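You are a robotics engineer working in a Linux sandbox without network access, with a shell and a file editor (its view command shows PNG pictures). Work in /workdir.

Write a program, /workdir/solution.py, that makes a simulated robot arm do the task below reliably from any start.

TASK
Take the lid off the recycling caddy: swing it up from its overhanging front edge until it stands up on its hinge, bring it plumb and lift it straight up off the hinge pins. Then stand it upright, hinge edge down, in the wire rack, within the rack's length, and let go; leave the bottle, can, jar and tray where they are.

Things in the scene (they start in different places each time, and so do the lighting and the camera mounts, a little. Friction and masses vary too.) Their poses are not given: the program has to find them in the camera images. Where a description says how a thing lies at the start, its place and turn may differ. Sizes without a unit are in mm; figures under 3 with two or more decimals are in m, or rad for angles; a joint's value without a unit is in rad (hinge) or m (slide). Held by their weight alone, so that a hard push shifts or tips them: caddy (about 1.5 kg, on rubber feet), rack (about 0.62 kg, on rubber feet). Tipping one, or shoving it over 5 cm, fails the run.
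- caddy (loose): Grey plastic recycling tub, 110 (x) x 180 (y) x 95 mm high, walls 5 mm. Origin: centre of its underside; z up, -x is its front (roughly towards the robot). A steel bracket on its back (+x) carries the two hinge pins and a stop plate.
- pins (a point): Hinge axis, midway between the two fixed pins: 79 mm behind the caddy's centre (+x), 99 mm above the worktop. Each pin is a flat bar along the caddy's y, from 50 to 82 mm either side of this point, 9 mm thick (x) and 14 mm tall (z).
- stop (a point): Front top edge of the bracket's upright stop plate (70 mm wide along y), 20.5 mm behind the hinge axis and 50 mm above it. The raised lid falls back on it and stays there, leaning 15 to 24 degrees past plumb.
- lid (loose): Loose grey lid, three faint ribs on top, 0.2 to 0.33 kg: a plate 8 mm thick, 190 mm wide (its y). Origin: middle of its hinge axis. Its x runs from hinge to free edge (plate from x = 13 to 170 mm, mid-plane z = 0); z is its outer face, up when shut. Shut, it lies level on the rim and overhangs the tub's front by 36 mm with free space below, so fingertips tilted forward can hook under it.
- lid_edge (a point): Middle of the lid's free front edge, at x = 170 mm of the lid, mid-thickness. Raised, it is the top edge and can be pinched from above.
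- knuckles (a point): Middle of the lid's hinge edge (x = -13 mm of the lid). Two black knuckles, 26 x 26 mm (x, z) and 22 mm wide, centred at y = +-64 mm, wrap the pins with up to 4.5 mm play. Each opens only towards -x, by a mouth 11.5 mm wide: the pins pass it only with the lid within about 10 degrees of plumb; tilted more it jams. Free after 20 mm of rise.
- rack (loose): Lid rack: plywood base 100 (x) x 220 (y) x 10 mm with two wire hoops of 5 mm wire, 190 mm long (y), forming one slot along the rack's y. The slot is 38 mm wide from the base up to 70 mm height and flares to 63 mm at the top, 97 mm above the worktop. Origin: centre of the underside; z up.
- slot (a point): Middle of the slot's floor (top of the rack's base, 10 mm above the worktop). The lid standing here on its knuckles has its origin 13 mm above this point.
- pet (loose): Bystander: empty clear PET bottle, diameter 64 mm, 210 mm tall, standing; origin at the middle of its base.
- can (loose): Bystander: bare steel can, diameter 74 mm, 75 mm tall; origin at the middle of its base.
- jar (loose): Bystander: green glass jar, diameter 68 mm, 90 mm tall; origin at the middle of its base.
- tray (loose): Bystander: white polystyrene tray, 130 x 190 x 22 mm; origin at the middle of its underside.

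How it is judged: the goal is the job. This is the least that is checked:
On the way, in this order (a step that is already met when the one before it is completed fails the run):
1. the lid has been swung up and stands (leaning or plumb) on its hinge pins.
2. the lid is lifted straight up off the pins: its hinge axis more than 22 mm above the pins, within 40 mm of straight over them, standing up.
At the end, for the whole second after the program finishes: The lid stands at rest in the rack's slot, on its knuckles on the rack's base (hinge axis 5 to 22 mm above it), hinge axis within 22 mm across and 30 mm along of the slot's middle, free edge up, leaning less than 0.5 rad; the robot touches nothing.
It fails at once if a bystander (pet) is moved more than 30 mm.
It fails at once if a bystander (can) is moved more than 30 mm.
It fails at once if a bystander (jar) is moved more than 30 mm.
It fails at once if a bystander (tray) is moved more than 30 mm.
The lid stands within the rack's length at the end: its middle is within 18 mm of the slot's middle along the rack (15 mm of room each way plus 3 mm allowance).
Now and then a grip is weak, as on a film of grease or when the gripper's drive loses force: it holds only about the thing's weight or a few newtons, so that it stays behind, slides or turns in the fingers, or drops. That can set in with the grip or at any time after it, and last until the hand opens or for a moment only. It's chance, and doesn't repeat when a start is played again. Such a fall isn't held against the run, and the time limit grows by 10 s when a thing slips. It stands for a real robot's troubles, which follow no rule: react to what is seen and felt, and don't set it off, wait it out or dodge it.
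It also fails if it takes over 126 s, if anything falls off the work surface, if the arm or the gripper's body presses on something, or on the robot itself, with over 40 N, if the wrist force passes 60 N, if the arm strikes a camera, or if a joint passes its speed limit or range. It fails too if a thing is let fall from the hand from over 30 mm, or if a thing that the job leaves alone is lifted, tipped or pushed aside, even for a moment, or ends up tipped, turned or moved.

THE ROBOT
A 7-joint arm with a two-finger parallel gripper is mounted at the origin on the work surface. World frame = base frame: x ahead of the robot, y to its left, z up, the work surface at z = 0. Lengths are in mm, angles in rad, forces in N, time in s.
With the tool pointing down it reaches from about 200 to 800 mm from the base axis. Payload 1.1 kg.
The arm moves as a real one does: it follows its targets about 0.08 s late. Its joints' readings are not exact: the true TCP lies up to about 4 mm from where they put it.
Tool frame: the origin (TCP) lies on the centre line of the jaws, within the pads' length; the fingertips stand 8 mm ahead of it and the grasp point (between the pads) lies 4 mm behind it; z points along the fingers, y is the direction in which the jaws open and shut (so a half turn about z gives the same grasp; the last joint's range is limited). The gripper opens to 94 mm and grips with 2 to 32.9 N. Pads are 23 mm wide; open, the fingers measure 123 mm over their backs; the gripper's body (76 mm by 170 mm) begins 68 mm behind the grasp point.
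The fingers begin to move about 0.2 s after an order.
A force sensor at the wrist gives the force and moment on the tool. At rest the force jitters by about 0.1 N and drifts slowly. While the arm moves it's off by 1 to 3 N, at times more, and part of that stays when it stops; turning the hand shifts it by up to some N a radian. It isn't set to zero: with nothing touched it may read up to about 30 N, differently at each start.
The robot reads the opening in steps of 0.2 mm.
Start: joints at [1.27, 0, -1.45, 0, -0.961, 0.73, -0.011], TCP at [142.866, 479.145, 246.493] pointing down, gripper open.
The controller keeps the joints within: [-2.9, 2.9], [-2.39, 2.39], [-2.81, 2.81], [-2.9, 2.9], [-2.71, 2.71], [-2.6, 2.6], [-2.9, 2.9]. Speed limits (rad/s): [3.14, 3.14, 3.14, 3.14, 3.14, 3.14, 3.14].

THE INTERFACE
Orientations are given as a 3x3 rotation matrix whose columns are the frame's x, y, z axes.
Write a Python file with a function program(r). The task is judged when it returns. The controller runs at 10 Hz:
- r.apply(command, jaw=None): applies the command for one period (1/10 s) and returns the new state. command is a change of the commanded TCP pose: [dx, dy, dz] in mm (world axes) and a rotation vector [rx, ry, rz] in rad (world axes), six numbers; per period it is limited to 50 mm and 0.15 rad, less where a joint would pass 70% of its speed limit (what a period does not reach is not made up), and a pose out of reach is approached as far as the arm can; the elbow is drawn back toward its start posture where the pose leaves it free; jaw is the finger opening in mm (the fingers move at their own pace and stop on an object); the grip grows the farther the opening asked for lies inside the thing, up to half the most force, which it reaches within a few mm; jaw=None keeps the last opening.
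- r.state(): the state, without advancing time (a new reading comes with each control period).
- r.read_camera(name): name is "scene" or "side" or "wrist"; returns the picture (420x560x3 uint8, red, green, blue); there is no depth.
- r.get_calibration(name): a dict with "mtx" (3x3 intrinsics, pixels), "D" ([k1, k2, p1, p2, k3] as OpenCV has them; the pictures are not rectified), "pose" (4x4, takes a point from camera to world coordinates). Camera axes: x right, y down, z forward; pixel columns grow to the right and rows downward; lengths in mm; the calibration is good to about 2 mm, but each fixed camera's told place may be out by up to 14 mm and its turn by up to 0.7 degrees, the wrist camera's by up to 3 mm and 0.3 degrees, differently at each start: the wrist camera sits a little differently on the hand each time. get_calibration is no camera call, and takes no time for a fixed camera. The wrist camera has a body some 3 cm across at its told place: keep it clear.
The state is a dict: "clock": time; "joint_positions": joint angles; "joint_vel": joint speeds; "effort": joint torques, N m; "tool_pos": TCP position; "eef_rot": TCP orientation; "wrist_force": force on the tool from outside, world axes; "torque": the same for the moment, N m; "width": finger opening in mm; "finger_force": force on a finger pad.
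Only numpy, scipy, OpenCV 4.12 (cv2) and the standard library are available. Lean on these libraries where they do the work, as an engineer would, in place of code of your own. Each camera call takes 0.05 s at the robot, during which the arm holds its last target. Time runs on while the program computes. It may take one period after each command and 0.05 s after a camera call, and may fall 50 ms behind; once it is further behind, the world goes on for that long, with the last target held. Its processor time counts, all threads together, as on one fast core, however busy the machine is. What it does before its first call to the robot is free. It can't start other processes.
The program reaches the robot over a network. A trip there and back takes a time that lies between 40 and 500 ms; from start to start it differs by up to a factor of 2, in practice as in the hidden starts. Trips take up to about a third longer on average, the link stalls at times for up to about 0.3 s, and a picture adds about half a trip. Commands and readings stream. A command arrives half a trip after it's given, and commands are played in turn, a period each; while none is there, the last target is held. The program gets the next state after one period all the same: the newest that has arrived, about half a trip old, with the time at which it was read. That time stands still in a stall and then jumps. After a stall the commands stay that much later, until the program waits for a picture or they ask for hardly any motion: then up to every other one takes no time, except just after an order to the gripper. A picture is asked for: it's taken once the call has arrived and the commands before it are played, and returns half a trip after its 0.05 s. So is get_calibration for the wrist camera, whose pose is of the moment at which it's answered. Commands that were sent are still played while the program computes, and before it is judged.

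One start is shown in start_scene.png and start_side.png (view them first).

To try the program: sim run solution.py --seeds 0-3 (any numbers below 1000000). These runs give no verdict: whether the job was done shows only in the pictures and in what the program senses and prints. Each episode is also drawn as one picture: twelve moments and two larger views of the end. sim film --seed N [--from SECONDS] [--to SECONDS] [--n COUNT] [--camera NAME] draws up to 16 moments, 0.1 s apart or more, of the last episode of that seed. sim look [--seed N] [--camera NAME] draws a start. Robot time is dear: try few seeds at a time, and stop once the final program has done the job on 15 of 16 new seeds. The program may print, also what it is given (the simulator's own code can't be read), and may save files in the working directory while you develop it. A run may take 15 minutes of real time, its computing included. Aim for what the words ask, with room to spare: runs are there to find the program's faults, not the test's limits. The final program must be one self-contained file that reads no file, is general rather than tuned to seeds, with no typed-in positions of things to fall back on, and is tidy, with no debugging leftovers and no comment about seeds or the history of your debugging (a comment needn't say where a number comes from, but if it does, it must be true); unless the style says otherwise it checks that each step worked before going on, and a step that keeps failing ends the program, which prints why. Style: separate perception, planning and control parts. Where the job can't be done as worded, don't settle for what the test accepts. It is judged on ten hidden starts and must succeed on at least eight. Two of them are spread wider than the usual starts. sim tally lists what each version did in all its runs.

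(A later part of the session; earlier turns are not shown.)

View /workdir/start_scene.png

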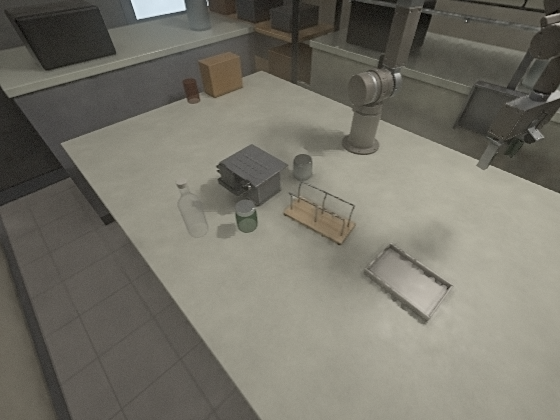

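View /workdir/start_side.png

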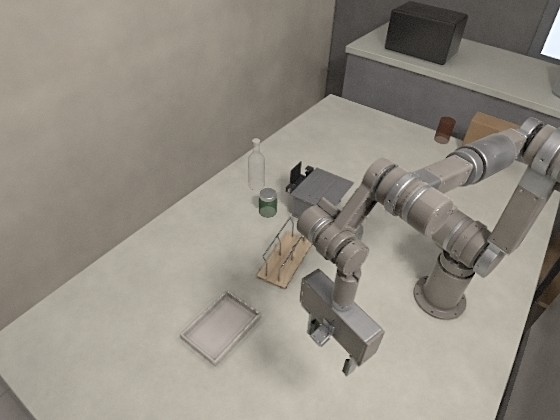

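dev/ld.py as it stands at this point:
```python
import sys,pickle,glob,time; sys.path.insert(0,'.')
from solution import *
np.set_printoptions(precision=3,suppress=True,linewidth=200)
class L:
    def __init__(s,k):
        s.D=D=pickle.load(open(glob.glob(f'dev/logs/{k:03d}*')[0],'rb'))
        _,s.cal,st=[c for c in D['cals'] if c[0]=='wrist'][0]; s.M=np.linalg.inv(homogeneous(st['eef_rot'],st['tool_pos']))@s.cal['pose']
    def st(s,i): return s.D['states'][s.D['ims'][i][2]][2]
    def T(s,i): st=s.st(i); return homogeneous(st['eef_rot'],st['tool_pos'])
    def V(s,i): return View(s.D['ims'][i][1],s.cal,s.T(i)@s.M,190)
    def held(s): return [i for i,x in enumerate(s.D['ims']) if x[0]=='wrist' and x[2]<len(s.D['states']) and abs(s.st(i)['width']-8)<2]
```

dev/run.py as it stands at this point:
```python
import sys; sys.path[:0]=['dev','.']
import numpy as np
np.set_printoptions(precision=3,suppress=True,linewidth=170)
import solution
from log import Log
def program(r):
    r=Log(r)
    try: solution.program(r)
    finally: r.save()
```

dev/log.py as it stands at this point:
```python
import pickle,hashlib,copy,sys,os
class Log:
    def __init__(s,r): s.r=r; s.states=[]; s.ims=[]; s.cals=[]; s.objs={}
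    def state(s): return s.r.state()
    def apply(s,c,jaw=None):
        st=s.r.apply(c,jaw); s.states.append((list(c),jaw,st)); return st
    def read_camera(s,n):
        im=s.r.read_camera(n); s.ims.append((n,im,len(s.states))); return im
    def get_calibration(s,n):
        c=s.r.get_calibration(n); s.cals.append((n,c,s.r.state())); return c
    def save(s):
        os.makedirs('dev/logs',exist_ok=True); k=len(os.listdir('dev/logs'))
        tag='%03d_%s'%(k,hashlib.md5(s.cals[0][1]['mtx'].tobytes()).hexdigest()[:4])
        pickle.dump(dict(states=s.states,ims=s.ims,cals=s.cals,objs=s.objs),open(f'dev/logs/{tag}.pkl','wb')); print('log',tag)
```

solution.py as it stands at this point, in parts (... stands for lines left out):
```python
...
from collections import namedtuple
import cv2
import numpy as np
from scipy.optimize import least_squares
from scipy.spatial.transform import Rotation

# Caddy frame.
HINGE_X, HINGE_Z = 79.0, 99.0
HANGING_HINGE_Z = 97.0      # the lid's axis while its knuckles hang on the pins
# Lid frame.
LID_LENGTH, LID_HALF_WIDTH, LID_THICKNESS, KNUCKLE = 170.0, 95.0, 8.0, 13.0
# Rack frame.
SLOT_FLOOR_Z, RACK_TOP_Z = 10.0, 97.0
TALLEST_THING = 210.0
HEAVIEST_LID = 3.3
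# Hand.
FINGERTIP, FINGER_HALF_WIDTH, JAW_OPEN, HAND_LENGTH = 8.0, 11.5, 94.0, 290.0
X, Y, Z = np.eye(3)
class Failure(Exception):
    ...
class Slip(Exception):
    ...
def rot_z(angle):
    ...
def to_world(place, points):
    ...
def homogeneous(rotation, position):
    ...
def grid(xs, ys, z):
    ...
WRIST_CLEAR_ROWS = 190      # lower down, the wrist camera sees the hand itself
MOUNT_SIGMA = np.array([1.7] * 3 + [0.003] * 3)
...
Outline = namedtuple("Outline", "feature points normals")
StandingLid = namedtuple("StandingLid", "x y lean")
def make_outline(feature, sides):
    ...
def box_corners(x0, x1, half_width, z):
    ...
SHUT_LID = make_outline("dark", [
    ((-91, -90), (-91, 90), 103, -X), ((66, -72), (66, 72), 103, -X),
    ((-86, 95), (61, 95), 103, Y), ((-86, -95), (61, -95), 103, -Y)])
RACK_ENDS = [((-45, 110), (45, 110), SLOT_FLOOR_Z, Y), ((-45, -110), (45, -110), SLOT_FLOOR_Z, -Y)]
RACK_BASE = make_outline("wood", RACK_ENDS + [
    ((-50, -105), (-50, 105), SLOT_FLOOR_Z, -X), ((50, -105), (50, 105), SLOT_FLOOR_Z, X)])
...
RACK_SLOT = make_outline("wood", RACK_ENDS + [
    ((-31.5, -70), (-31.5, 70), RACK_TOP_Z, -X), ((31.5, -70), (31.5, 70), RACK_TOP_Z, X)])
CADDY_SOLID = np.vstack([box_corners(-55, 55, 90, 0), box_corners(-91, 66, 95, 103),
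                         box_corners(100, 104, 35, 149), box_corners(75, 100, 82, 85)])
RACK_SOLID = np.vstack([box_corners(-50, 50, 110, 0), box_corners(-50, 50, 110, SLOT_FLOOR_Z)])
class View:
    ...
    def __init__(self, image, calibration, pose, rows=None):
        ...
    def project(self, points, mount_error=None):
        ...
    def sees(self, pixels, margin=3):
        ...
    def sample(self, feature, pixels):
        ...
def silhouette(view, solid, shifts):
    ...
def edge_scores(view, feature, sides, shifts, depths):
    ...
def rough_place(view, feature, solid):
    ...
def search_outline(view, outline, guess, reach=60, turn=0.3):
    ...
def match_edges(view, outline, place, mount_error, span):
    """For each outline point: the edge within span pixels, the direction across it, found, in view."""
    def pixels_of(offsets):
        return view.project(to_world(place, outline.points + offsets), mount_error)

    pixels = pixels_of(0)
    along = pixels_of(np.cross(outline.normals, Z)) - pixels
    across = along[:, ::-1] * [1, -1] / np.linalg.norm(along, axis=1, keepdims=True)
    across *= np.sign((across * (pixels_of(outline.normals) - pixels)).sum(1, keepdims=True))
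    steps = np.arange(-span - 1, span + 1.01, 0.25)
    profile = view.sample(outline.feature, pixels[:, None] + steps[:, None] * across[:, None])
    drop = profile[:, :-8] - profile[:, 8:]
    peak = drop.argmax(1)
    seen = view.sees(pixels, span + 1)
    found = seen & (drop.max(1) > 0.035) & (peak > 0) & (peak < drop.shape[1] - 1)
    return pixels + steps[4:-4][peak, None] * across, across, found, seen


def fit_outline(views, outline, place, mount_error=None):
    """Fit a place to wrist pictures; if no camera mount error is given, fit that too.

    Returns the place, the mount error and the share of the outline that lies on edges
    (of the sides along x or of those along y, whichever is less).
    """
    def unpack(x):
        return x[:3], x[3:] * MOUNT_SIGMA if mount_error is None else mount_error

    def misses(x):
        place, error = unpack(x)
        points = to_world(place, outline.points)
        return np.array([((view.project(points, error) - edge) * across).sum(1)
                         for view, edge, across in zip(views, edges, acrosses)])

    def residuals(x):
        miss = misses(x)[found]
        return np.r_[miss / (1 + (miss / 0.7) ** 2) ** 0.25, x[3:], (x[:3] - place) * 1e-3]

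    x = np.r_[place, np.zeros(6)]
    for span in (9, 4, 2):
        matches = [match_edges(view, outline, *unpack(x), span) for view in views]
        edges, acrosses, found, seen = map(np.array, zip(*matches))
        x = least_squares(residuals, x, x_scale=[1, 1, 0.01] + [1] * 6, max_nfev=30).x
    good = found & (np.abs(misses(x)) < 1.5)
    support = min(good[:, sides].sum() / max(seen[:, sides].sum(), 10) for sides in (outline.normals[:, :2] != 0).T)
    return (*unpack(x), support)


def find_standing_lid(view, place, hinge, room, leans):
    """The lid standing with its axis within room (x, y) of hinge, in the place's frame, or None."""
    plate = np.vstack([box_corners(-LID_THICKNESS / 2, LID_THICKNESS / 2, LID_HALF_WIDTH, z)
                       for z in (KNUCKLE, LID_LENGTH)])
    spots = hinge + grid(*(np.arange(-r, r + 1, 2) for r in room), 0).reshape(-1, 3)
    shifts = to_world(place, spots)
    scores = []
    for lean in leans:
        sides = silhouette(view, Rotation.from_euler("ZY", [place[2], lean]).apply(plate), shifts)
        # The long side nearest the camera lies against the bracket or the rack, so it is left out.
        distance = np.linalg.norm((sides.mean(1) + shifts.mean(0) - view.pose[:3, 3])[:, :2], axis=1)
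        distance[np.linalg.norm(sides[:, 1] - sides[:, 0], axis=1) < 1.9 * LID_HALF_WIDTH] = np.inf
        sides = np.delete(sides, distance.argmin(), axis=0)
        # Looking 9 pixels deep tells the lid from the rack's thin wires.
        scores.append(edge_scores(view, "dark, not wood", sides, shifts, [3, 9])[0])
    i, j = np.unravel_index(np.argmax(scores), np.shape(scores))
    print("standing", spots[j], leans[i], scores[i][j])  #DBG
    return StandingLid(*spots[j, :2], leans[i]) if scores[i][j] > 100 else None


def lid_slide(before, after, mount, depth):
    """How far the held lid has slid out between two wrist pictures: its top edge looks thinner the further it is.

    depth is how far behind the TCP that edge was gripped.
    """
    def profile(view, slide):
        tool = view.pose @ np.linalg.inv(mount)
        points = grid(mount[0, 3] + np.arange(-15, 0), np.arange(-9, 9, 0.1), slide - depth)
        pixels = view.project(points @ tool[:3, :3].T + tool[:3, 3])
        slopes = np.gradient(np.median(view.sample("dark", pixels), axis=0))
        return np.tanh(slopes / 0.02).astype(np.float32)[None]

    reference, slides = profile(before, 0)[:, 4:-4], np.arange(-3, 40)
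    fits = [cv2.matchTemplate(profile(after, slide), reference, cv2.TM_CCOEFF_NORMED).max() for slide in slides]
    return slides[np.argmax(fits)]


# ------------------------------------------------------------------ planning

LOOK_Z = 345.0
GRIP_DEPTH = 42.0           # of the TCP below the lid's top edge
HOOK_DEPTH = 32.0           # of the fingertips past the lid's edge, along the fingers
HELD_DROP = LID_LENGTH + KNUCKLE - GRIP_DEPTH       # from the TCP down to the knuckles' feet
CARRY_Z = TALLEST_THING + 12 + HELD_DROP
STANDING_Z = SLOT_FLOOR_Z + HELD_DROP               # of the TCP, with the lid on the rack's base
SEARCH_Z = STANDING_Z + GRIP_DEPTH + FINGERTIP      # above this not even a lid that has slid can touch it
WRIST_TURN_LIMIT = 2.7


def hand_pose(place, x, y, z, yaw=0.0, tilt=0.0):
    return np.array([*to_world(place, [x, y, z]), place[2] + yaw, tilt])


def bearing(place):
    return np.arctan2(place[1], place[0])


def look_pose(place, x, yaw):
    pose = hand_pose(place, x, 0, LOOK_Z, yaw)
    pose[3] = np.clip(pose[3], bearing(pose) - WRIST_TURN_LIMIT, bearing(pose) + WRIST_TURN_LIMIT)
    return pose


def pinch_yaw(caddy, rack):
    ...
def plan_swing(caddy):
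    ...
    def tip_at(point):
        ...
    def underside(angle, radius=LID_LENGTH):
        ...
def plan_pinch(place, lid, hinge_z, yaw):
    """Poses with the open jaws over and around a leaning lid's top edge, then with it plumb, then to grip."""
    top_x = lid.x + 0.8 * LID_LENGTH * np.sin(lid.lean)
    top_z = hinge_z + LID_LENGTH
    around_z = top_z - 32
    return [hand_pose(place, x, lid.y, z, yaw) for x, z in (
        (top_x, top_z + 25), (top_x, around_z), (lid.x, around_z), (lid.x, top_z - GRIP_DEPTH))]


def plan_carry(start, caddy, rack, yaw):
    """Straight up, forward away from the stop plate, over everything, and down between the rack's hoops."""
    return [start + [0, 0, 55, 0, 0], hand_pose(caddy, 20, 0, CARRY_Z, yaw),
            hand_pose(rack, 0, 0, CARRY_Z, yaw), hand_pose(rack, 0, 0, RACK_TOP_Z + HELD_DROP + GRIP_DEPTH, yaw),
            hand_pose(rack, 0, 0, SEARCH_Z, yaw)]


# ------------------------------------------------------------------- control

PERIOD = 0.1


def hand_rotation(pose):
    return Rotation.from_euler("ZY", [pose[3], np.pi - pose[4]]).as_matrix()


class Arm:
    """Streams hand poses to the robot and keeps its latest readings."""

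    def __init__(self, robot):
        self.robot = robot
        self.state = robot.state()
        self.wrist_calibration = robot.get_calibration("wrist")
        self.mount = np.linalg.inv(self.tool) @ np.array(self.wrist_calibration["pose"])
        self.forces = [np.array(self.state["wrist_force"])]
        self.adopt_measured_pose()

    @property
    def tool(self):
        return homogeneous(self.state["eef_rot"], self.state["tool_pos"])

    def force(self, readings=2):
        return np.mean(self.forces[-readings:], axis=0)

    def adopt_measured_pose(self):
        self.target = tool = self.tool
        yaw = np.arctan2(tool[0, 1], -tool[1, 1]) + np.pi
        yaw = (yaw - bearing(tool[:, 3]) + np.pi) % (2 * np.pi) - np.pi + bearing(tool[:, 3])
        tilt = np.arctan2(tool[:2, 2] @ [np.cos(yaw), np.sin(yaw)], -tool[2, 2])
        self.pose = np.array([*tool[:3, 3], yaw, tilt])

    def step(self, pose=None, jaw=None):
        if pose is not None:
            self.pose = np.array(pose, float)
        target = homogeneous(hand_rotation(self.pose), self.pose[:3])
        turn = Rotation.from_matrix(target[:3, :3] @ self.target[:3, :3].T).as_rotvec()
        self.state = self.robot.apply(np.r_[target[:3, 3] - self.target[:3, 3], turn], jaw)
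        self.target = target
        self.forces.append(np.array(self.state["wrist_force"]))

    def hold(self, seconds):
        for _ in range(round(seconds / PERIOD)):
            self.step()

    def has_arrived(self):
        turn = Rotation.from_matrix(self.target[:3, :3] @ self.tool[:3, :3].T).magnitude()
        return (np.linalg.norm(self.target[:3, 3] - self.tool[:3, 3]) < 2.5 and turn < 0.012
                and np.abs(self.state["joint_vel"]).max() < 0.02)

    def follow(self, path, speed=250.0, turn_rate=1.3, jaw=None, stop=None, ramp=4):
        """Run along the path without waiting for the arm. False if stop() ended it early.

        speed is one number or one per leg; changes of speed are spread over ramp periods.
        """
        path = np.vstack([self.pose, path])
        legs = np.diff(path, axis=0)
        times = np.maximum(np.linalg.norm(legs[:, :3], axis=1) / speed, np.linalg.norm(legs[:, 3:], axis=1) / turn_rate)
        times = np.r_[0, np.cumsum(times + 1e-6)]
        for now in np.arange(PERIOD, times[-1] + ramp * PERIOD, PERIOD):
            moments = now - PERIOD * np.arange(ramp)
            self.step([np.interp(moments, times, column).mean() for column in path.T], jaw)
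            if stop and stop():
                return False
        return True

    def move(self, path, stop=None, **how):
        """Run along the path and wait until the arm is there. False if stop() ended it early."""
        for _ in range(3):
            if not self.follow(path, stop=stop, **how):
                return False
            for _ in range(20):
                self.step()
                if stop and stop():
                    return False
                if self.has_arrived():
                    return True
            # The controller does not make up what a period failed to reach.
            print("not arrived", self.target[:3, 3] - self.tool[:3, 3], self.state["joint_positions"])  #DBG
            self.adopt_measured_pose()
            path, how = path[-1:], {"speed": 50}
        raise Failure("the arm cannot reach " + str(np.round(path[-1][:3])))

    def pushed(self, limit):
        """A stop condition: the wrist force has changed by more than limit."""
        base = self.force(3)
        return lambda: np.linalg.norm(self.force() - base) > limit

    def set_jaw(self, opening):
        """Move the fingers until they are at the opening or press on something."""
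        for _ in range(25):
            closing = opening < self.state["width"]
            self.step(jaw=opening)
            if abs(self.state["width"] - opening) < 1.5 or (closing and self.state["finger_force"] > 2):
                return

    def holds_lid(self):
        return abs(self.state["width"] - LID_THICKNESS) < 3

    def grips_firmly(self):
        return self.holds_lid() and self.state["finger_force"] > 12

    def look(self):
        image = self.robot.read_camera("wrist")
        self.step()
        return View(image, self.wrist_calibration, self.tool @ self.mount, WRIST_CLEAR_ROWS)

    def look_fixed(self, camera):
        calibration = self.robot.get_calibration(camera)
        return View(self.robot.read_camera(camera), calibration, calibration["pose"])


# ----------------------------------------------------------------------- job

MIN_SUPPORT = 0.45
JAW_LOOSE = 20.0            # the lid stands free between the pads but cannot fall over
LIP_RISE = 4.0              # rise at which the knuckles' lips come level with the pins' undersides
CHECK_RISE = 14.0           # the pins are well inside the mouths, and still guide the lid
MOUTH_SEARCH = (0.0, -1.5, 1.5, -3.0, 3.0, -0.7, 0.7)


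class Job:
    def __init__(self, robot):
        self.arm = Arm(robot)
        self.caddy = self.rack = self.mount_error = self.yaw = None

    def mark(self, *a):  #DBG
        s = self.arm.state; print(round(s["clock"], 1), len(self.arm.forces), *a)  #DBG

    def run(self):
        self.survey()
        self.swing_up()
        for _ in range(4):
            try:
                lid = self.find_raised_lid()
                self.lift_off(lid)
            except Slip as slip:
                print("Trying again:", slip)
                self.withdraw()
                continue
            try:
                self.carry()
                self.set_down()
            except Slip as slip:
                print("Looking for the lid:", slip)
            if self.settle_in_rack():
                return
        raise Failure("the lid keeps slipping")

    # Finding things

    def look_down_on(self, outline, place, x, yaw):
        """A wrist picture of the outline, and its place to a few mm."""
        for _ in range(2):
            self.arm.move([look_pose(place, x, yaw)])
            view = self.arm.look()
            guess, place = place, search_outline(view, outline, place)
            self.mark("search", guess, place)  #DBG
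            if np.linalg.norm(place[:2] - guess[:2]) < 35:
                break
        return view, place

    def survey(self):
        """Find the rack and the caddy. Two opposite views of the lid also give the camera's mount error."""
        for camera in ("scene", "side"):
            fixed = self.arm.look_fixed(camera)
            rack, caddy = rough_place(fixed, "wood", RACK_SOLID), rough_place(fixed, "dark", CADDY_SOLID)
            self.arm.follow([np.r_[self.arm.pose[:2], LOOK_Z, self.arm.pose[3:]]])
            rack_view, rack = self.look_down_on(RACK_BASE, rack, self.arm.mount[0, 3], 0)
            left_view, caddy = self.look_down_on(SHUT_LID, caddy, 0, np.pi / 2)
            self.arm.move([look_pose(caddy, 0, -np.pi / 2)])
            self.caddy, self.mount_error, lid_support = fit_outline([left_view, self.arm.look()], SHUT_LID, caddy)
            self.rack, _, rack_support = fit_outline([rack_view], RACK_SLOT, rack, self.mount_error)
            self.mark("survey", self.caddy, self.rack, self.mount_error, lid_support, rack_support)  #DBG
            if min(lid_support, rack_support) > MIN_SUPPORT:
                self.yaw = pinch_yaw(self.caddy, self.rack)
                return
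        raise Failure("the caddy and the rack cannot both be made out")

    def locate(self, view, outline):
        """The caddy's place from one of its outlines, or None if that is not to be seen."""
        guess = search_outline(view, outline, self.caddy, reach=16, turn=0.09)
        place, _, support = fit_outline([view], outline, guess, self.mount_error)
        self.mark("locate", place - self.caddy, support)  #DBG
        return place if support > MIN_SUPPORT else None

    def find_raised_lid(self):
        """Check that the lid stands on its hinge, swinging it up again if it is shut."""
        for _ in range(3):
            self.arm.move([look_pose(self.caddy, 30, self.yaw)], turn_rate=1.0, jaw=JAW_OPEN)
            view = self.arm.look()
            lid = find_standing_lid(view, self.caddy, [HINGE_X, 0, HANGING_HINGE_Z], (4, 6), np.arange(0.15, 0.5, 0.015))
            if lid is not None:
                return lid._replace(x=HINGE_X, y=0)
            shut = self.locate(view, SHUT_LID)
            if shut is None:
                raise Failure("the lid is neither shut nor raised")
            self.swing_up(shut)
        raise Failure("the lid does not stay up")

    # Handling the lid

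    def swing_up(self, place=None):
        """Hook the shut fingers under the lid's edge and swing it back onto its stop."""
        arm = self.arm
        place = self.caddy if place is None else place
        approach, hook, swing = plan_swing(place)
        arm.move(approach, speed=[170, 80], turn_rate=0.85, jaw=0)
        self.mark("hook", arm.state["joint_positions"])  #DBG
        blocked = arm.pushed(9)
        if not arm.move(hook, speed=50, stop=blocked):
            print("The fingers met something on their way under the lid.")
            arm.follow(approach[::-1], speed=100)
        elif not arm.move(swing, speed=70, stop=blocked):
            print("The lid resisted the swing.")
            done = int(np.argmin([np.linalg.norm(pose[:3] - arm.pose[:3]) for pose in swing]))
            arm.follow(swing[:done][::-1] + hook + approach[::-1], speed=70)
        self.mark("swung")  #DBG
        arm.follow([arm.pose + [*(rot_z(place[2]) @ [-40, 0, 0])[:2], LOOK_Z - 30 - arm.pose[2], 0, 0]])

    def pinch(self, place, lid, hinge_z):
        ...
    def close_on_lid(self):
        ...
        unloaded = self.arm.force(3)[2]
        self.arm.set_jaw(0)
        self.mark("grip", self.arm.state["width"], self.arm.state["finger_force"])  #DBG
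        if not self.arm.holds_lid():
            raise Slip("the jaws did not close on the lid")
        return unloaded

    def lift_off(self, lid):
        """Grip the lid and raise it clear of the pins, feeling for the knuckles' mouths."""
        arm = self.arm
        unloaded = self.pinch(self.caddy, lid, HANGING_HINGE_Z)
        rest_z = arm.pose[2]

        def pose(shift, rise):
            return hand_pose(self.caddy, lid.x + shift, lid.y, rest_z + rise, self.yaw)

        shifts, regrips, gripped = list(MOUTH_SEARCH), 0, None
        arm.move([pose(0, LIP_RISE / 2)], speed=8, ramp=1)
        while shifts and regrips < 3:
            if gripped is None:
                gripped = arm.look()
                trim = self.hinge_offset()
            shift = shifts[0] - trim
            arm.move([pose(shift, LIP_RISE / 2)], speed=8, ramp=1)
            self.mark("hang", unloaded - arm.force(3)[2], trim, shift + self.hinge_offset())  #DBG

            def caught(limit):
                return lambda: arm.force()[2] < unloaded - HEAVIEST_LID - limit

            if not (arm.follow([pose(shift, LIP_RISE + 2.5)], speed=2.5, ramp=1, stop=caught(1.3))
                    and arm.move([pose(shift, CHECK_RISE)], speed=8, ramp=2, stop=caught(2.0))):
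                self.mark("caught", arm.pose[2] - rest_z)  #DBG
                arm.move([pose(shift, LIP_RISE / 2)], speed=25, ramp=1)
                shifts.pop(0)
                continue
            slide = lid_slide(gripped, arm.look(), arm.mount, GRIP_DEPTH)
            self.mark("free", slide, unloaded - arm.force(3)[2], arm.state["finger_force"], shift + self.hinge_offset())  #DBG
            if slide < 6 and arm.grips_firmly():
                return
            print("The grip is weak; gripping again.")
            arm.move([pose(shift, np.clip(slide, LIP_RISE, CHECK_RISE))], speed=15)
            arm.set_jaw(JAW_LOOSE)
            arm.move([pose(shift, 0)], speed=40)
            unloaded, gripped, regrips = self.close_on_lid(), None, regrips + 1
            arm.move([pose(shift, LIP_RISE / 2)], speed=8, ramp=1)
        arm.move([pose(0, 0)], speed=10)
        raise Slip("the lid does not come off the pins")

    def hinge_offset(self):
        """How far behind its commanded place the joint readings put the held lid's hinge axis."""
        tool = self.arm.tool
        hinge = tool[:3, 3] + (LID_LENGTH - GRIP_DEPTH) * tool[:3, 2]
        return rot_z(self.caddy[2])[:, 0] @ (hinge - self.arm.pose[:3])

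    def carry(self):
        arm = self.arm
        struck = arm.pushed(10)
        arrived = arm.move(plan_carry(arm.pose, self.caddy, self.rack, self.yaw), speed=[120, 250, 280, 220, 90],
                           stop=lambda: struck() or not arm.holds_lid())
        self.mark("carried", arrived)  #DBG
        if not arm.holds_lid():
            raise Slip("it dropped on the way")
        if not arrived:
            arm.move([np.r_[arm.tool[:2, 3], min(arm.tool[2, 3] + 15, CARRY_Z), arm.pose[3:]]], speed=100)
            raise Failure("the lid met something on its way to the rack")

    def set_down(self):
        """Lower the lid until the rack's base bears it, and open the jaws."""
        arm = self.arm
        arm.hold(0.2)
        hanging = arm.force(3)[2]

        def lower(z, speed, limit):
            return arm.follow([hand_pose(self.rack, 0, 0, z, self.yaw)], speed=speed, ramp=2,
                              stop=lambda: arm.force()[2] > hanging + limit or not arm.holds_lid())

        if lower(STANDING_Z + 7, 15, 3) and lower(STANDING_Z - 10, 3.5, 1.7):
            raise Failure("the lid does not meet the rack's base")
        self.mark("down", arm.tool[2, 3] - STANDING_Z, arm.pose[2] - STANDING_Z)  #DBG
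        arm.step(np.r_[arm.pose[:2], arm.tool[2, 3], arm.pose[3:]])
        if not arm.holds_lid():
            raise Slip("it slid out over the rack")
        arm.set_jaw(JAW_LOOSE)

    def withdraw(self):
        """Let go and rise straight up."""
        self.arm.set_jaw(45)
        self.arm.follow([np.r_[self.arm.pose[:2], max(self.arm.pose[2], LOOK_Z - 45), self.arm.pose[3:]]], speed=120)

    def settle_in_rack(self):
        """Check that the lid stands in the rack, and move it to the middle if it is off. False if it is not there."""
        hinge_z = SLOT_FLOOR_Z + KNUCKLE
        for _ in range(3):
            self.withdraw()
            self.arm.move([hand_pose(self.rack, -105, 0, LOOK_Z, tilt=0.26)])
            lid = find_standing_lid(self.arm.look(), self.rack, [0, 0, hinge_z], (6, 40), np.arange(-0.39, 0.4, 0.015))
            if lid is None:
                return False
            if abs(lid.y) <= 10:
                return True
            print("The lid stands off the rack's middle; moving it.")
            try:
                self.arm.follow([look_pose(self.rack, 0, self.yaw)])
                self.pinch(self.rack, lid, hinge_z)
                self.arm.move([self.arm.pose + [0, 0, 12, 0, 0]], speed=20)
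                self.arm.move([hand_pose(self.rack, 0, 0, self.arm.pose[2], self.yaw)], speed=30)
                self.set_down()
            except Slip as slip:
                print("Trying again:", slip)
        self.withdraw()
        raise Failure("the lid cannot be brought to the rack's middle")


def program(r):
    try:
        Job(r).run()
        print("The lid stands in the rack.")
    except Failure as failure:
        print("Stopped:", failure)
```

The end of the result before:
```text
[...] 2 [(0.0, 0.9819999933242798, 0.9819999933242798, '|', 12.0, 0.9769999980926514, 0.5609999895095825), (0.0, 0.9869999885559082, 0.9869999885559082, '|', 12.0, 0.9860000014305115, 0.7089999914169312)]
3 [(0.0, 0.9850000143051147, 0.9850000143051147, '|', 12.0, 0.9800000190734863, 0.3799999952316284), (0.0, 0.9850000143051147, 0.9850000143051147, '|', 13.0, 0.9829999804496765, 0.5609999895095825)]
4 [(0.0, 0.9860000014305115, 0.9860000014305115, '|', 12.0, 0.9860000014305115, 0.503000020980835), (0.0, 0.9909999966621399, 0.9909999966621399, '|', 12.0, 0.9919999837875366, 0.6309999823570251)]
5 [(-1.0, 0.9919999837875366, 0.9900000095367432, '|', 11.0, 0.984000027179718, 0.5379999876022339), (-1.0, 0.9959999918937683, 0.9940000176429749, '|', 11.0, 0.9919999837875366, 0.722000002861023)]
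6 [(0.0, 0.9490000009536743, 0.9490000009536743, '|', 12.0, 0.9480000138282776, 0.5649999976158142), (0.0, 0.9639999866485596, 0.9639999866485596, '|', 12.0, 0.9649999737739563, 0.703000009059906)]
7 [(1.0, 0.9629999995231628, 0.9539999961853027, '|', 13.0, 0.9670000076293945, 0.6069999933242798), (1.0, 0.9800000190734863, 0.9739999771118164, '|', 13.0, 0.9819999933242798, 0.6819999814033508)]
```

```bash
cd /workdir; cat > dev/ed.py <<'E'
s=open('solution.py').read()
def rep(a,b,new):
    global s
    i=s.index(a); j=s.index(b,i); s=s[:i]+new+s[j:]
def sub(a,b):
    global s
    assert a in s,a
    s=s.replace(a,b)
def save(): open('solution.py','w').write(s)
E
python3 - <<'E'
import sys; sys.path.insert(0,'dev')
from ed import *
sub("31.5","32.5")
rep("        points = grid(mount[0, 3]","    fits =",'''        points = grid(mount[0, 3] + np.arange(-15, -2, 0.5), np.arange(-9, 9, 0.05), slide - depth)
        across = view.sample("dark", view.project(points @ tool[:3, :3].T + tool[:3, 3])).mean(0, keepdims=True)
        return np.gradient(cv2.GaussianBlur(across, (0, 0), 3), axis=1)

    reference, slides = profile(before, 0)[:, 8:-8], np.arange(-3, 25)
''')
sub("(miss / 0.7) ** 2","miss ** 2")
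sub("np.abs(misses(x)) < 1.5","np.abs(misses(x)) < 2")
sub("    peak = drop.argmax(1)\n","    drop = np.maximum(drop, -0.4 * drop)    # glare or a shadow can turn the contrast round\n    peak = drop.argmax(1)\n")
rep('    print("standing"',"def lid_slide",'''    face = Rotation.from_euler("ZY", [place[2], leans[i]]).apply(
        [[0, y, z] for y in range(-50, 51, 10) for z in range(25, 60, 5)])
    wood = view.sample("wood", view.project(face + shifts[j])[None])
    shows_wood = np.median(wood) - np.median(view.features["wood"][:view.size[1]]) > 0.25
    print("standing", spots[j], leans[i], scores[i][j], np.median(wood) - np.median(view.features["wood"][:view.size[1]]))  #DBG
    return None if scores[i][j] < 70 or shows_wood else StandingLid(*spots[j, :2], leans[i])


''')
rep("    def locate(","    # Handling the lid",'''    def find_raised_lid(self):
        """Check that the lid stands on its hinge, swinging it up again if it is shut."""
        for _ in range(3):
            self.arm.move([look_pose(self.caddy, 30, self.yaw)], turn_rate=1.0, jaw=JAW_OPEN)
            view = self.arm.look()
            lid = find_standing_lid(view, self.caddy, [HINGE_X, 0, HANGING_HINGE_Z], (4, 6), np.arange(0.15, 0.5, 0.015))
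            if lid is not None:
                return StandingLid(HINGE_X, 0, lid.lean)
            guess = search_outline(view, SHUT_LID, self.caddy, reach=20, turn=0.12)
            place, _, support = fit_outline([view], SHUT_LID, guess, self.mount_error)
            self.mark("shut?", place - self.caddy, support)  #DBG
            if support < 0.7:
                print("The lid is not shut, but cannot be made out; feeling for it on its stop.")
                return StandingLid(HINGE_X, 0, STOP_LEAN)
            self.swing_up(place)
        raise Failure("the lid does not stay up")

''')
sub("# Lid frame.","STOP_LEAN = 0.34\n# Lid frame.")
save()
from ld import *
for k,cad,rack,e in ((3,[531.808,127.516,-0.215],[563.978,-212.571,0.097],[-.1,-.3,-2.2,.001,0,0]),(2,[575.513,-171.434,0.198],[410.692,221.134,-0.038],[1.06,0.05,-2.36,0,.001,0]),(4,[587.36,209.961,-0.183],[534.024,-159.448,-0.199],[-0.946,-0.143,-2.516,0.001,-0.001,0]),(5,[538.411,119.725,-0.182],[595.37,-276.098,-0.142],[-0.12,2.254,-5.61,-0.002,0,0]),(7,[444.729,-285.114,-0.099],[525.77,278.16,-0.205],[-1.151,2.863,-2.902,-0.003,-0.001,0])):
    l=L(k); p,_,sup=fit_outline([l.V(1)],RACK_SLOT,search_outline(l.V(1),RACK_BASE,np.array(rack)),np.array(e)); print(k,p-rack,sup)
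    c,_,sup=fit_outline([l.V(2),l.V(3)],SHUT_LID,search_outline(l.V(2),SHUT_LID,np.array(cad))); print(c-cad,sup)
    print('shut support', [fit_outline([l.V(i)],SHUT_LID,search_outline(l.V(i),SHUT_LID,np.array(cad),20,.12),np.array(e))[2].round(2) for i in (2,3,4)], lid_slide(l.V(5),l.V(6),l.M,42))
    for i in (7,1): find_standing_lid(l.V(i),p,[0,0,23],(6,40),np.arange(-.39,.4,.015))
E
sim run dev/run.py --seeds 6-11
```

```text
3 [-0.432 -0.141  0.008] 0.8225806451612904
[ 0.002 -0.001  0.   ] 0.89
shut support [np.float64(1.0), np.float64(0.78), np.float64(0.42)] 0
standing [-6.  0. 23.] 0.060000000000000386 258.6451963710478 0.18732426
standing [  0. -22.  23.] 0.15000000000000047 121.41323523557574 0.3797566
2 [-2.845  0.219 -0.003] 0.8870967741935484
[-0.017 -0.008  0.   ] 0.94
shut support [np.float64(0.88), np.float64(1.0), np.float64(0.45)] 0
standing [-2.  4. 23.] 0.060000000000000386 212.76459320228548 0.12352814
standing [  6. -16.  23.] -0.1499999999999998 101.83672837162538 0.2910003
4 [ 0.352 -0.054 -0.002] 0.8064516129032258
[-0.014 -0.001 -0.   ] 0.94
shut support [np.float64(0.88), np.float64(1.0), np.float64(0.45)] 0
standing [ 6. -4. 23.] -0.04499999999999971 332.21953194065696 0.23512268
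standing [ -2. -14.  23.] 0.1800000000000005 191.86587301748065 0.3137876
5 [-1.269  0.012  0.   ] 0.8709677419354839
[-0.006 -0.012  0.   ] 0.91
shut support [np.float64(0.82), np.float64(1.0), np.float64(0.43)] -1
standing [ 2. -2. 23.] 0.03000000000000036 225.46497945506445 0.12623802
standing [  0. -16.  23.] 0.24000000000000055 138.73872913248746 0.3417835
7 [-1.818  0.259  0.006] 0.8064516129032258
[-0.01  -0.008 -0.   ] 0.96
shut support [np.float64(0.96), np.float64(1.0), np.float64(0.45)] 1
standing [ 0. -2. 23.] 0.060000000000000386 205.52933810812948 0.1536524
standing [  0. -24.  23.] 0.1950000000000005 160.531782784021 0.31816667
seed 6: ran (59.87 s, 0.42 s of it while the program computed)
  peaks (forces smoothed over 0.04 s; joint_speed as a share of its limit): {'wrist_N': 8.41, 'joint_speed': 0.49}
  printed:
    6.6 52 search [ 667.  -217.    -0.1] [ 652.755 -220.011   -0.07 ]
    10.0 81 search [536. 294.  -0.] [531.767 290.247  -0.06 ]
    14.2 118 survey [530.024 291.125  -0.054] [ 653.647 -219.413   -0.076] [-0.75   0.601 -1.556 -0.    -0.001 -0.   ] 0.9375 0.9032258064516129
    18.1 157 hook [ 1.045 -0.219 -2.147 -0.687 -0.78   0.226  1.416]
    24.6 222 swung
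    standing [75.  0. 97.] 0.4049999999999998 232.43950549664248 -0.069653936
    36.0 330 grip 7.839 16.31744384765625
    37.2 337 hang 2.585546449490927 -0.0010758848403786998 -0.030485943205740735
    40.9 369 free 0 2.366146848714302 16.440889835357666 0.11850620658361566
    46.1 421 carried True
    52.3 483 down -0.20452443458219705 -3.3249978742651365
    standing [-4. -2. 23.] 0.060000000000000386 232.64269287167872 0.13351375
    The lid stands in the rack.
    log 011_7dd4
seed 7: ran (59.11 s, 0.42 s of it while the program computed)
  peaks (forces smoothed over 0.04 s; joint_speed as a share of its limit): {'wrist_N': 9.87, 'joint_speed': 0.61}
  printed:
    4.4 28 search [397.  302.    0.1] [408.784 291.746   0.16 ]
    8.4 61 search [ 539.  -224.    -0.1] [ 555.113 -243.707   -0.1  ]
    12.7 98 survey [ 553.88  -243.572   -0.119] [407.807 291.431   0.142] [-0.096  0.22  -0.681  0.    -0.    -0.   ] 0.9915254237288136 0.9032258064516129
    16.5 136 hook [-0.824 -0.452 -2.302  0.545 -0.748  0.101 -0.978]
    23.0 201 swung
    standing [75.  0. 97.] 0.3749999999999998 300.2207486869026 -0.06828472
    34.6 311 grip 7.839 16.430495381355286
    36.0 319 hang 2.5897802830420074 0.16007330487797922 0.09203595178173463
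    39.8 351 free 0 2.699563588419642 16.429544985294342 -0.22402387944232474
    44.9 402 carried True
    51.1 464 down -0.2581691711969256 -3.3249978742651365
    standing [ 4.  2. 23.] -0.029999999999999694 330.5243513203069 0.24811426
    The lid stands in the rack.
    log 010_7dd4
seed 8: ran (54.83 s, 0.38 s of it while the program computed)
  peaks (forces smoothed over 0.04 s; joint_speed as a share of its limit): {'wrist_N': 9.38, 'joint_speed': 0.5}
  printed:
    5.3 41 search [456.  -92.   -0.1] [444.029 -91.161  -0.07 ]
    8.2 65 search [516.  283.    0.2] [499.572 270.586   0.14 ]
    12.5 104 survey [498.18  269.797   0.124] [442.926 -90.885  -0.062] [ 0.252  0.916 -1.984 -0.001 -0.    -0.   ] 0.86 0.8709677419354839
    16.2 141 hook [ 0.999 -0.513 -2.353 -0.605 -0.834  0.114  1.147]
    22.5 204 swung
    standing [79.  0. 97.] 0.35999999999999976 213.83510952039438 -0.101254985
    32.8 303 grip 7.839 16.445463001728058
    34.0 310 hang 2.560805184381857 -0.3992723482328137 -0.2919149322504974
    37.6 342 free 0 2.4018235830158656 16.444069147109985 0.5882443970440889
    41.7 383 carried True
    47.6 442 down 0.5014002306400585 -2.2749980904415565
    standing [ 2. -2. 23.] -0.01499999999999968 229.1944297138596 0.08779702
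    The lid stands in the rack.
    log 008_7dd4
seed 9: ran (55.36 s, 0.38 s of it while the program computed)
  peaks (forces smoothed over 0.04 s; joint_speed as a share of its limit): {'wrist_N': 7.02, 'joint_speed': 0.62}
  printed:
    5.5 40 search [599.   89.    0.2] [610.268  70.642   0.17 ]
    8.2 62 search [ 481.  -178.     0.2] [ 475.244 -198.757    0.11 ]
    12.2 96 survey [ 473.154 -199.084    0.117] [607.118  71.35    0.183] [-1.494  1.68  -0.996 -0.002 -0.002 -0.   ] 0.92 0.7096774193548387
    15.9 134 hook [-1.147 -0.57  -2.375  0.662 -0.934  0.266 -1.468]
    22.4 198 swung
    standing [77.  0. 97.] 0.35999999999999976 260.1308886101658 -0.04545882
    33.0 299 grip 7.839 16.444918513298035
    34.2 306 hang 1.8085097408189705 0.19952224167182764 0.3589995614579119
    38.0 338 free 1 1.7947405911182592 16.442144215106964 -0.09841704863838352
    41.9 377 carried True
    47.7 435 down 0.6279944116858758 -1.9249981625004011
    standing [ 2.  0. 23.] 0.03000000000000036 235.9643920913583 0.17785835
    The lid stands in the rack.
    log 009_7dd4
seed 10: ran (56.78 s, 0.23 s of it while the program computed)
  peaks (forces smoothed over 0.04 s; joint_speed as a share of its limit): {'wrist_N': 9.28, 'joint_speed': 0.52}
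  printed:
    6.1 47 search [ 609.  -133.     0.1] [ 605.307 -147.777    0.16 ]
    8.8 68 search [494.  157.   -0.1] [483.734 140.189  -0.13 ]
    13.0 104 survey [484.603 142.189  -0.153] [ 605.185 -150.917    0.149] [ 1.565  0.408 -4.015  0.     0.002  0.   ] 0.99 0.8225806451612904
    16.7 141 hook [ 0.979 -0.667 -2.44  -0.64  -0.98   0.169  1.336]
    23.2 206 swung
    standing [77.  0. 97.] 0.35999999999999976 245.69981258899062 -0.05949002
    33.9 308 grip 7.839 16.448817551136017
    35.3 316 hang 2.7967151880707855 -1.105653306527685 -0.032312848420990026
    39.1 348 free -1 3.2141218441122588 16.451162695884705 1.181316210616318
    43.1 388 carried True
    49.1 448 down 0.6597393405691889 -2.624998018382769
    standing [ 0.  2. 23.] 0.04500000000000037 194.40999633951515 0.14454484
    The lid stands in the rack.
    log 013_7dd4
seed 11: ran (59.22 s, 0.3 s of it while the program computed)
  peaks (forces smoothed over 0.04 s; joint_speed as a share of its limit): {'wrist_N': 11.29, 'joint_speed': 0.49}
  printed:
    6.3 47 search [ 386.  -244.    -0.2] [ 382.058 -243.323   -0.17 ]
    9.9 77 search [416.  278.   -0.2] [426.993 281.894  -0.2  ]
    14.5 117 survey [424.736 284.695  -0.209] [ 383.255 -240.156   -0.166] [-1.701 -0.413 -3.698  0.001 -0.002 -0.   ] 1.0 0.9032258064516129
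    18.3 155 hook [ 1.347 -0.227 -2.144 -0.677 -0.923  0.366  1.774]
    24.8 220 swung
    standing [79.  0. 97.] 0.35999999999999976 284.2931398258825 -0.096813574
    35.6 322 grip 7.839 16.449748277664185
    36.9 329 hang 2.1604694646724703 -0.3863764658768582 0.30569349117155387
    40.7 361 free 1 1.9352066392163536 16.45006835460663 0.6592518868012631
    45.4 408 carried True
    51.3 467 down 0.92260207596388 -2.2749980904415565
    standing [-4. -2. 23.] 0.04500000000000037 231.77398787299444 0.084003106
    The lid stands in the rack.
    log 012_7dd4
seed 6 drawn, picture: /workdir/pics/film_15_6.png
seed 7 drawn, picture: /workdir/pics/film_15_7.png
seed 8 drawn, picture: /workdir/pics/film_15_8.png
seed 9 drawn, picture: /workdir/pics/film_15_9.png
seed 10 drawn, picture: /workdir/pics/film_15_10.png
seed 11 drawn, picture: /workdir/pics/film_15_11.png
6 run
```

```bash
cd /workdir; python3 - <<'E'
import sys; sys.path.insert(0,'dev')
from ed import *
sub("MOUTH_SEARCH = (0.0, -1.5, 1.5, -3.0, 3.0, -0.7, 0.7)","MOUTH_SEARCH = (0.0, -1.4, 1.4, -0.4, -2.8, 2.8)    # a mouth is only 2.5 mm wider than its pin")
sub("    top_x = lid.x + 0.8 * LID_LENGTH * np.sin(lid.lean)\n","    overhang = LID_LENGTH * np.sin(lid.lean)\n    top_x = lid.x + overhang - np.clip(overhang, -JAW_OPEN / 4, JAW_OPEN / 4)\n")
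sub("(top_x, top_z + 25)","(top_x, top_z + 20)")
sub("# Hand.\n","# Arm: the shoulder's height, and how far from it the wrist goes without stretching straight.\nSHOULDER_Z, WRIST_REACH = 253.0, 850.0\n# Hand.\n")
rep("def plan_carry","# ------------------------------------------------------------------- control",'''def plan_carry(start, caddy, rack, yaw):
    """Straight up, forward away from the stop plate, over everything, and down between the rack's hoops."""
    def high_over(place, x):
        pose = hand_pose(place, x, 0, CARRY_Z, yaw)
        highest = SHOULDER_Z - HAND_LENGTH + np.sqrt(max(WRIST_REACH ** 2 - pose[:2] @ pose[:2], 0))
        pose[2] = np.clip(highest, ENTRY_Z, CARRY_Z)
        return pose

    return [start + [0, 0, 55, 0, 0], high_over(caddy, 20), high_over(rack, 0),
            hand_pose(rack, 0, 0, ENTRY_Z, yaw), hand_pose(rack, 0, 0, SEARCH_Z, yaw)]


''')
rep("HELD_DROP =","WRIST_TURN_LIMIT",'''HELD_DROP = LID_LENGTH + KNUCKLE - GRIP_DEPTH       # from the TCP down to the knuckles' feet
# Heights of the TCP while it holds the lid. The last two allow for a lid that has slid in the fingers.
STANDING_Z = SLOT_FLOOR_Z + HELD_DROP
CARRY_Z = TALLEST_THING + 12 + HELD_DROP
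ENTRY_Z = RACK_TOP_Z + HELD_DROP + GRIP_DEPTH
SEARCH_Z = STANDING_Z + GRIP_DEPTH + FINGERTIP
''')
rep("    face = Rotation","def lid_slide",'''    print("standing", spots[j], leans[i], scores[i][j])  #DBG
    return StandingLid(*spots[j, :2], leans[i]) if scores[i][j] >= least else None


''')
sub("def find_standing_lid(view, place, hinge, room, leans):","def find_standing_lid(view, place, hinge, room, leans, least):")
sub('''in the place's frame, or None."""''','''in the place's frame.

    None if fewer than least pixels of its silhouette lie on edges.
    """''')
sub('''            lid = find_standing_lid(view, self.caddy, [HINGE_X, 0, HANGING_HINGE_Z], (4, 6), np.arange(0.15, 0.5, 0.015))
''','''            lid = find_standing_lid(view, self.caddy, [HINGE_X, 0, HANGING_HINGE_Z], room=(4, 6),
                                    leans=np.arange(0.15, 0.5, 0.015), least=70)
''')
rep("    def run(self):","    # Finding things",'''    def run(self):
        self.survey()
        self.swing_up(self.caddy)
        for _ in range(4):
            try:
                self.lift_off(self.find_raised_lid())
                self.carry()
                self.set_down()
                break
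            except Slip as slip:
                print("Lost the lid:", slip)
                where = slip.where
                self.withdraw()
            if np.linalg.norm(where - self.rack[:2]) < np.linalg.norm(where - self.caddy[:2]):
                break
        else:
            raise Failure("the lid cannot be taken off the caddy")
        self.check_in_rack()

''')
sub("                where = slip.where\n","                where = self.arm.tool[:2, 3]\n")
sub('''    def swing_up(self, place=None):''','''    def swing_up(self, place):''')
sub("        place = self.caddy if place is None else place\n","")
rep("    def lift_off(self","def program",'''    def lift_off(self, lid):
        """Grip the lid and raise it into the knuckles' mouths, gripping again for as long as the grip proves weak."""
        arm = self.arm
        unloaded = self.pinch(self.caddy, lid, HANGING_HINGE_Z)
        rest = arm.pose.copy()
        for _ in range(3):
            arm.move([shifted(rest, self.caddy, 0, LIP_RISE / 2)], speed=8, ramp=1)
            gripped = arm.look()
            shift = self.find_mouths(rest, unloaded)
            if shift is None:
                break
            rest = shifted(rest, self.caddy, shift, 0)
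            slide = lid_slide(gripped, arm.look(), arm.mount, GRIP_DEPTH)
            self.mark("free", slide, unloaded - arm.force(3)[2], arm.state["finger_force"], shift)  #DBG
            if slide < 6 and arm.grips_firmly():
                return
            print("The grip is weak; gripping again.")
            arm.move([shifted(rest, self.caddy, 0, np.clip(slide, LIP_RISE / 2, CHECK_RISE))], speed=15)
            arm.set_jaw(JAW_LOOSE)
            arm.move([rest], speed=40)
            unloaded = self.close_on_lid()
        arm.move([rest], speed=10)
        arm.set_jaw(2 * JAW_LOOSE)
        arm.move([shifted(rest, self.caddy, 40, 10)], speed=40)
        raise Slip("it does not come off the pins, and is back on its stop")

    def find_mouths(self, rest, unloaded):
        """Rise slowly; if a knuckle's lip catches under a pin, go back down and try a little to the side.

        Returns the shift that let the pins through, or None.
        """
        arm = self.arm

        def caught(limit):
            return lambda: arm.force()[2] < unloaded - HEAVIEST_LID - limit

        for shift in MOUTH_SEARCH:
            hanging, past_lips, clear = (shifted(rest, self.caddy, shift, rise)
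                                         for rise in (LIP_RISE / 2, LIP_RISE + 2.5, CHECK_RISE))
            arm.move([hanging], speed=8, ramp=1)
            if (arm.follow([past_lips], speed=2.5, ramp=1, stop=caught(1.3))
                    and arm.move([clear], speed=8, ramp=2, stop=caught(2.0))):
                return shift
            self.mark("caught", shift, arm.pose[2] - rest[2])  #DBG
            arm.follow([hanging], speed=25, ramp=1)
            arm.wait_until(lambda: not caught(0.8)())
        return None

    def carry(self):
        """Lift the lid straight off the pins and bring it into the rack's slot."""
        arm = self.arm
        struck = arm.pushed(12)
        arrived = arm.move(plan_carry(arm.pose, self.caddy, self.rack, self.yaw), speed=[120, 250, 280, 220, 90],
                           stop=lambda: struck() or not arm.holds_lid())
        self.mark("carried", arrived)  #DBG
        if not arm.holds_lid():
            raise Slip("it dropped on the way")
        if not arrived:
            arm.move([np.r_[arm.tool[:2, 3], min(arm.tool[2, 3] + 15, CARRY_Z), arm.pose[3:]]], speed=100)
            raise Failure("the lid met something on its way to the rack")

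    def set_down(self):
        """Lower the lid until the rack's base bears it, and open the jaws."""
        arm = self.arm
        arm.hold(0.2)
        hanging = arm.force(3)[2]

        def borne(limit):
            return lambda: arm.force()[2] > hanging + limit or not arm.holds_lid()

        for z, speed, limit in ((STANDING_Z + 7, 15, 3.0), (STANDING_Z - 10, 3.5, 1.7)):
            while arm.pose[2] > z and not arm.follow([hand_pose(self.rack, 0, 0, z, self.yaw)],
                                                     speed=speed, ramp=2, stop=borne(limit)):
                if not arm.holds_lid():
                    raise Slip("it slid out over the rack")
                # The force reading is less true in motion, so the contact has to last at rest.
                arm.hold(0.4)
                if borne(2.0)():
                    self.mark("down", arm.tool[2, 3] - STANDING_Z, arm.force()[2] - hanging)  #DBG
                    arm.step(np.r_[arm.pose[:2], arm.tool[2, 3], arm.pose[3:]])
                    arm.set_jaw(JAW_LOOSE)
                    return
        raise Failure("the lid does not meet the rack's base")

    def withdraw(self):
        """Let go and rise straight up."""
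        self.arm.set_jaw(45)
        self.arm.follow([np.r_[self.arm.pose[:2], max(self.arm.pose[2], ENTRY_Z + 10), self.arm.pose[3:]]], speed=120)

    def check_in_rack(self):
        """See that the lid stands in the rack, and move it to the middle if it is off."""
        arm, hinge_z = self.arm, SLOT_FLOOR_Z + KNUCKLE
        for _ in range(3):
            self.withdraw()
            arm.move([hand_pose(self.rack, -105, 0, LOOK_Z, tilt=0.26)], turn_rate=1.1)
            lid = find_standing_lid(arm.look(), self.rack, [0, 0, hinge_z], room=(6, 40),
                                    leans=np.arange(-0.39, 0.4, 0.015), least=150)
            if lid is None:
                raise Failure("the lid is not to be seen in the rack")
            if abs(lid.y) <= 10:
                return
            print("The lid stands off the rack's middle; moving it.")
            try:
                arm.follow([look_pose(self.rack, -40, self.yaw)], turn_rate=1.1)
                self.pinch(self.rack, lid._replace(x=0), hinge_z)
                arm.move([arm.pose + [0, 0, 12, 0, 0]], speed=20)
                arm.move([hand_pose(self.rack, 0, 0, arm.pose[2], self.yaw)], speed=30)
                self.set_down()
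            except Slip as slip:
                print("Lost the lid:", slip)
        self.withdraw()
        raise Failure("the lid cannot be brought to the rack's middle")


''')
sub("def bearing(place):",'''def shifted(pose, place, x, z):
    """The pose moved along the place's x and upward."""
    return pose + [*(rot_z(place[2]) @ [x, 0, z]), 0, 0]


def bearing(place):''')
sub("arm.follow([arm.pose + [*(rot_z(place[2]) @ [-40, 0, 0])[:2], LOOK_Z - 30 - arm.pose[2], 0, 0]])","arm.follow([shifted(arm.pose, place, -40, LOOK_Z - 30 - arm.pose[2])])")
sub('''    def has_arrived(self):''','''    def wait_until(self, condition, seconds=2.0):
        for _ in range(round(seconds / PERIOD)):
            self.step()
            if condition():
                return True
        return False

    def has_arrived(self):''')
rep("            for _ in range(20):\n                self.step()","            # The controller does",'''            if self.wait_until(lambda: self.has_arrived() or (stop and stop())):
                return not (stop and stop())
''')
save()
E
cat > dev/inject.py <<'E'
# development only: force the recovery branches
import sys,os; sys.path[:0]=['dev','.']
import numpy as np
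np.set_printoptions(precision=3,suppress=True,linewidth=170)
import solution as S
from log import Log
class J(S.Job):
    n=0; m=0
    def survey(s):
        super().survey()
        s.arm.move([S.hand_pose(s.rack,-105,0,S.LOOK_Z,tilt=.26)]); print('empty rack:')
        S.find_standing_lid(s.arm.look(), s.rack, [0,0,23],(6,40),np.arange(-.39,.4,.015),150)
        s.caddy[:2]+=S.rot_z(s.caddy[2])[:2,0]*-1.6
    def find_mouths(s,rest,u):
        s.n+=1
        if s.n==2:
            return super().find_mouths(rest,u)
        k=super().find_mouths(rest,u)
        s.arm.set_jaw(10); s.arm.hold(.6); s.arm.set_jaw(0)   # lid is left behind on the pins
        return k
    def set_down(s):
        s.m+=1
        if s.m==1:
            r=s.rack.copy(); s.rack[:2]+=S.rot_z(r[2])[:2,1]*16
            s.arm.move([S.hand_pose(s.rack,0,0,s.arm.pose[2],s.yaw)],speed=40); super().set_down(); s.rack=r
        else: super().set_down()
S.Job=J
def program(r):
    r=Log(r)
    try: S.program(r)
    finally: r.save()
E
python3 - <<'E'
import sys; sys.path.insert(0,'dev')
from ld import *
for k in range(2,14):
    l=L(k); S=[s[2] for s in l.D['states']]; w=np.array([s['width'] for s in S]); f=np.array([s['finger_force'] for s in S]); F=np.array([s['wrist_force'] for s in S])
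    h=np.where(abs(w-8)<1)[0]; h=h[h>250]; b=l.D['ims'][6][2]
    print(k,[(int(i),round(f[i],1)) for i in h[1:-1] if f[i]<14], np.linalg.norm(F[b:h[-25]]-F[b],axis=1).max().round(1), np.abs(F[h[-60]:h[-20],2]-F[h[-62],2]).max().round(1))
E
sim run dev/inject.py --seeds 12-13
```

```text
2 [] 2.4 0.4
3 [(317, np.float64(7.0)), (318, np.float64(6.9)), (319, np.float64(6.9))] 2.3 0.5
4 [] 3.0 0.4
5 [] 3.9 0.8
6 [(292, np.float64(12.0)), (293, np.float64(10.2)), (294, np.float64(10.2)), (295, np.float64(10.2))] 5.1 0.7
7 [(330, np.float64(10.3)), (331, np.float64(9.9)), (332, np.float64(9.9)), (333, np.float64(9.9)), (334, np.float64(9.9)), (335, np.float64(9.9)), (336, np.float64(9.9)), (337, np.float64(9.9))] 2.9 0.5
8 [] 1.8 0.4
9 [] 2.3 0.6
10 [] 1.9 0.7
11 [] 2.3 0.4
12 [] 1.4 0.5
13 [] 2.9 0.5
seed 12: ran (28.06 s, 0.47 s of it while the program computed)
  peaks (forces smoothed over 0.04 s; joint_speed as a share of its limit): {'wrist_N': 0.77, 'joint_speed': 0.42}
  printed:
    5.0 35 search [603.  277.   -0.2] [605.927 270.41   -0.17 ]
    9.0 68 search [ 481.  -272.    -0.2] [ 475.563 -238.918   -0.14 ]
    13.1 103 survey [ 476.341 -236.907   -0.151] [604.444 269.484  -0.172] [ 0.481  0.204 -0.765 -0.    -0.    -0.   ] 0.22 0.8548387096774194
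    18.1 138 search [603.  282.   -0.2] [604.912 269.496  -0.17 ]
    22.1 172 search [ 475. -275.   -0.] [ 475.827 -242.762   -0.15 ]
    26.4 209 survey [ 475.993 -239.945   -0.144] [604.476 269.81   -0.171] [ 0.141  0.067 -0.207  0.    -0.    -0.   ] 0.1839080459770115 0.8387096774193549
    Stopped: the caddy and the rack cannot both be made out
    log 014_7dd4
seed 13: ran (98.68 s, 0.28 s of it while the program computed)
  peaks (forces smoothed over 0.04 s; joint_speed as a share of its limit): {'wrist_N': 11.47, 'joint_speed': 0.52}
  printed:
    5.0 35 search [486.  112.   -0.2] [497.808 101.019  -0.23 ]
    8.2 61 search [ 501.  -262.    -0.1] [ 505.772 -274.539   -0.1  ]
    12.5 98 survey [ 502.203 -274.868   -0.108] [496.426 105.121  -0.221] [-1.857  1.255 -0.507 -0.001 -0.002 -0.   ] 0.92 0.8709677419354839
    empty rack:
    standing [  2. -20.  23.] 0.04500000000000037 167.1327866443733
    20.0 167 hook [-1.05  -0.5   -2.335  0.622 -0.809  0.179 -1.208]
    26.6 233 swung
    standing [79.  2. 97.] 0.3749999999999998 299.92972918357776
    37.2 333 grip 7.839 16.44159972667694
    44.2 391 free 15 1.2406327123977081 16.4291775226593 0.0
    The grip is weak; gripping again.
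    47.5 424 grip 7.839 16.4485564827919
    51.0 454 caught 0.0 9.299997013336508
    54.1 485 caught -1.4 6.499997500001399
    59.7 535 free 0 2.32105521142055 16.44971251487732 1.4
    63.9 577 carried True
    70.9 647 down 1.9218637452682117 10.426064171265494
    standing [ 6. 14. 23.] -0.029999999999999694 309.5617193770282
    The lid stands off the rack's middle; moving it.
    84.5 777 grip 7.839 16.44799143075943
    90.7 839 down 0.7895151543399379 9.784144037715956
    standing [ 6.  0. 23.] -0.029999999999999694 311.44599463764536
    The lid stands in the rack.
    log 015_7dd4
seed 12 drawn, picture: /workdir/pics/film_17_12.png
seed 13 drawn, picture: /workdir/pics/film_17_13.png
2 run
```

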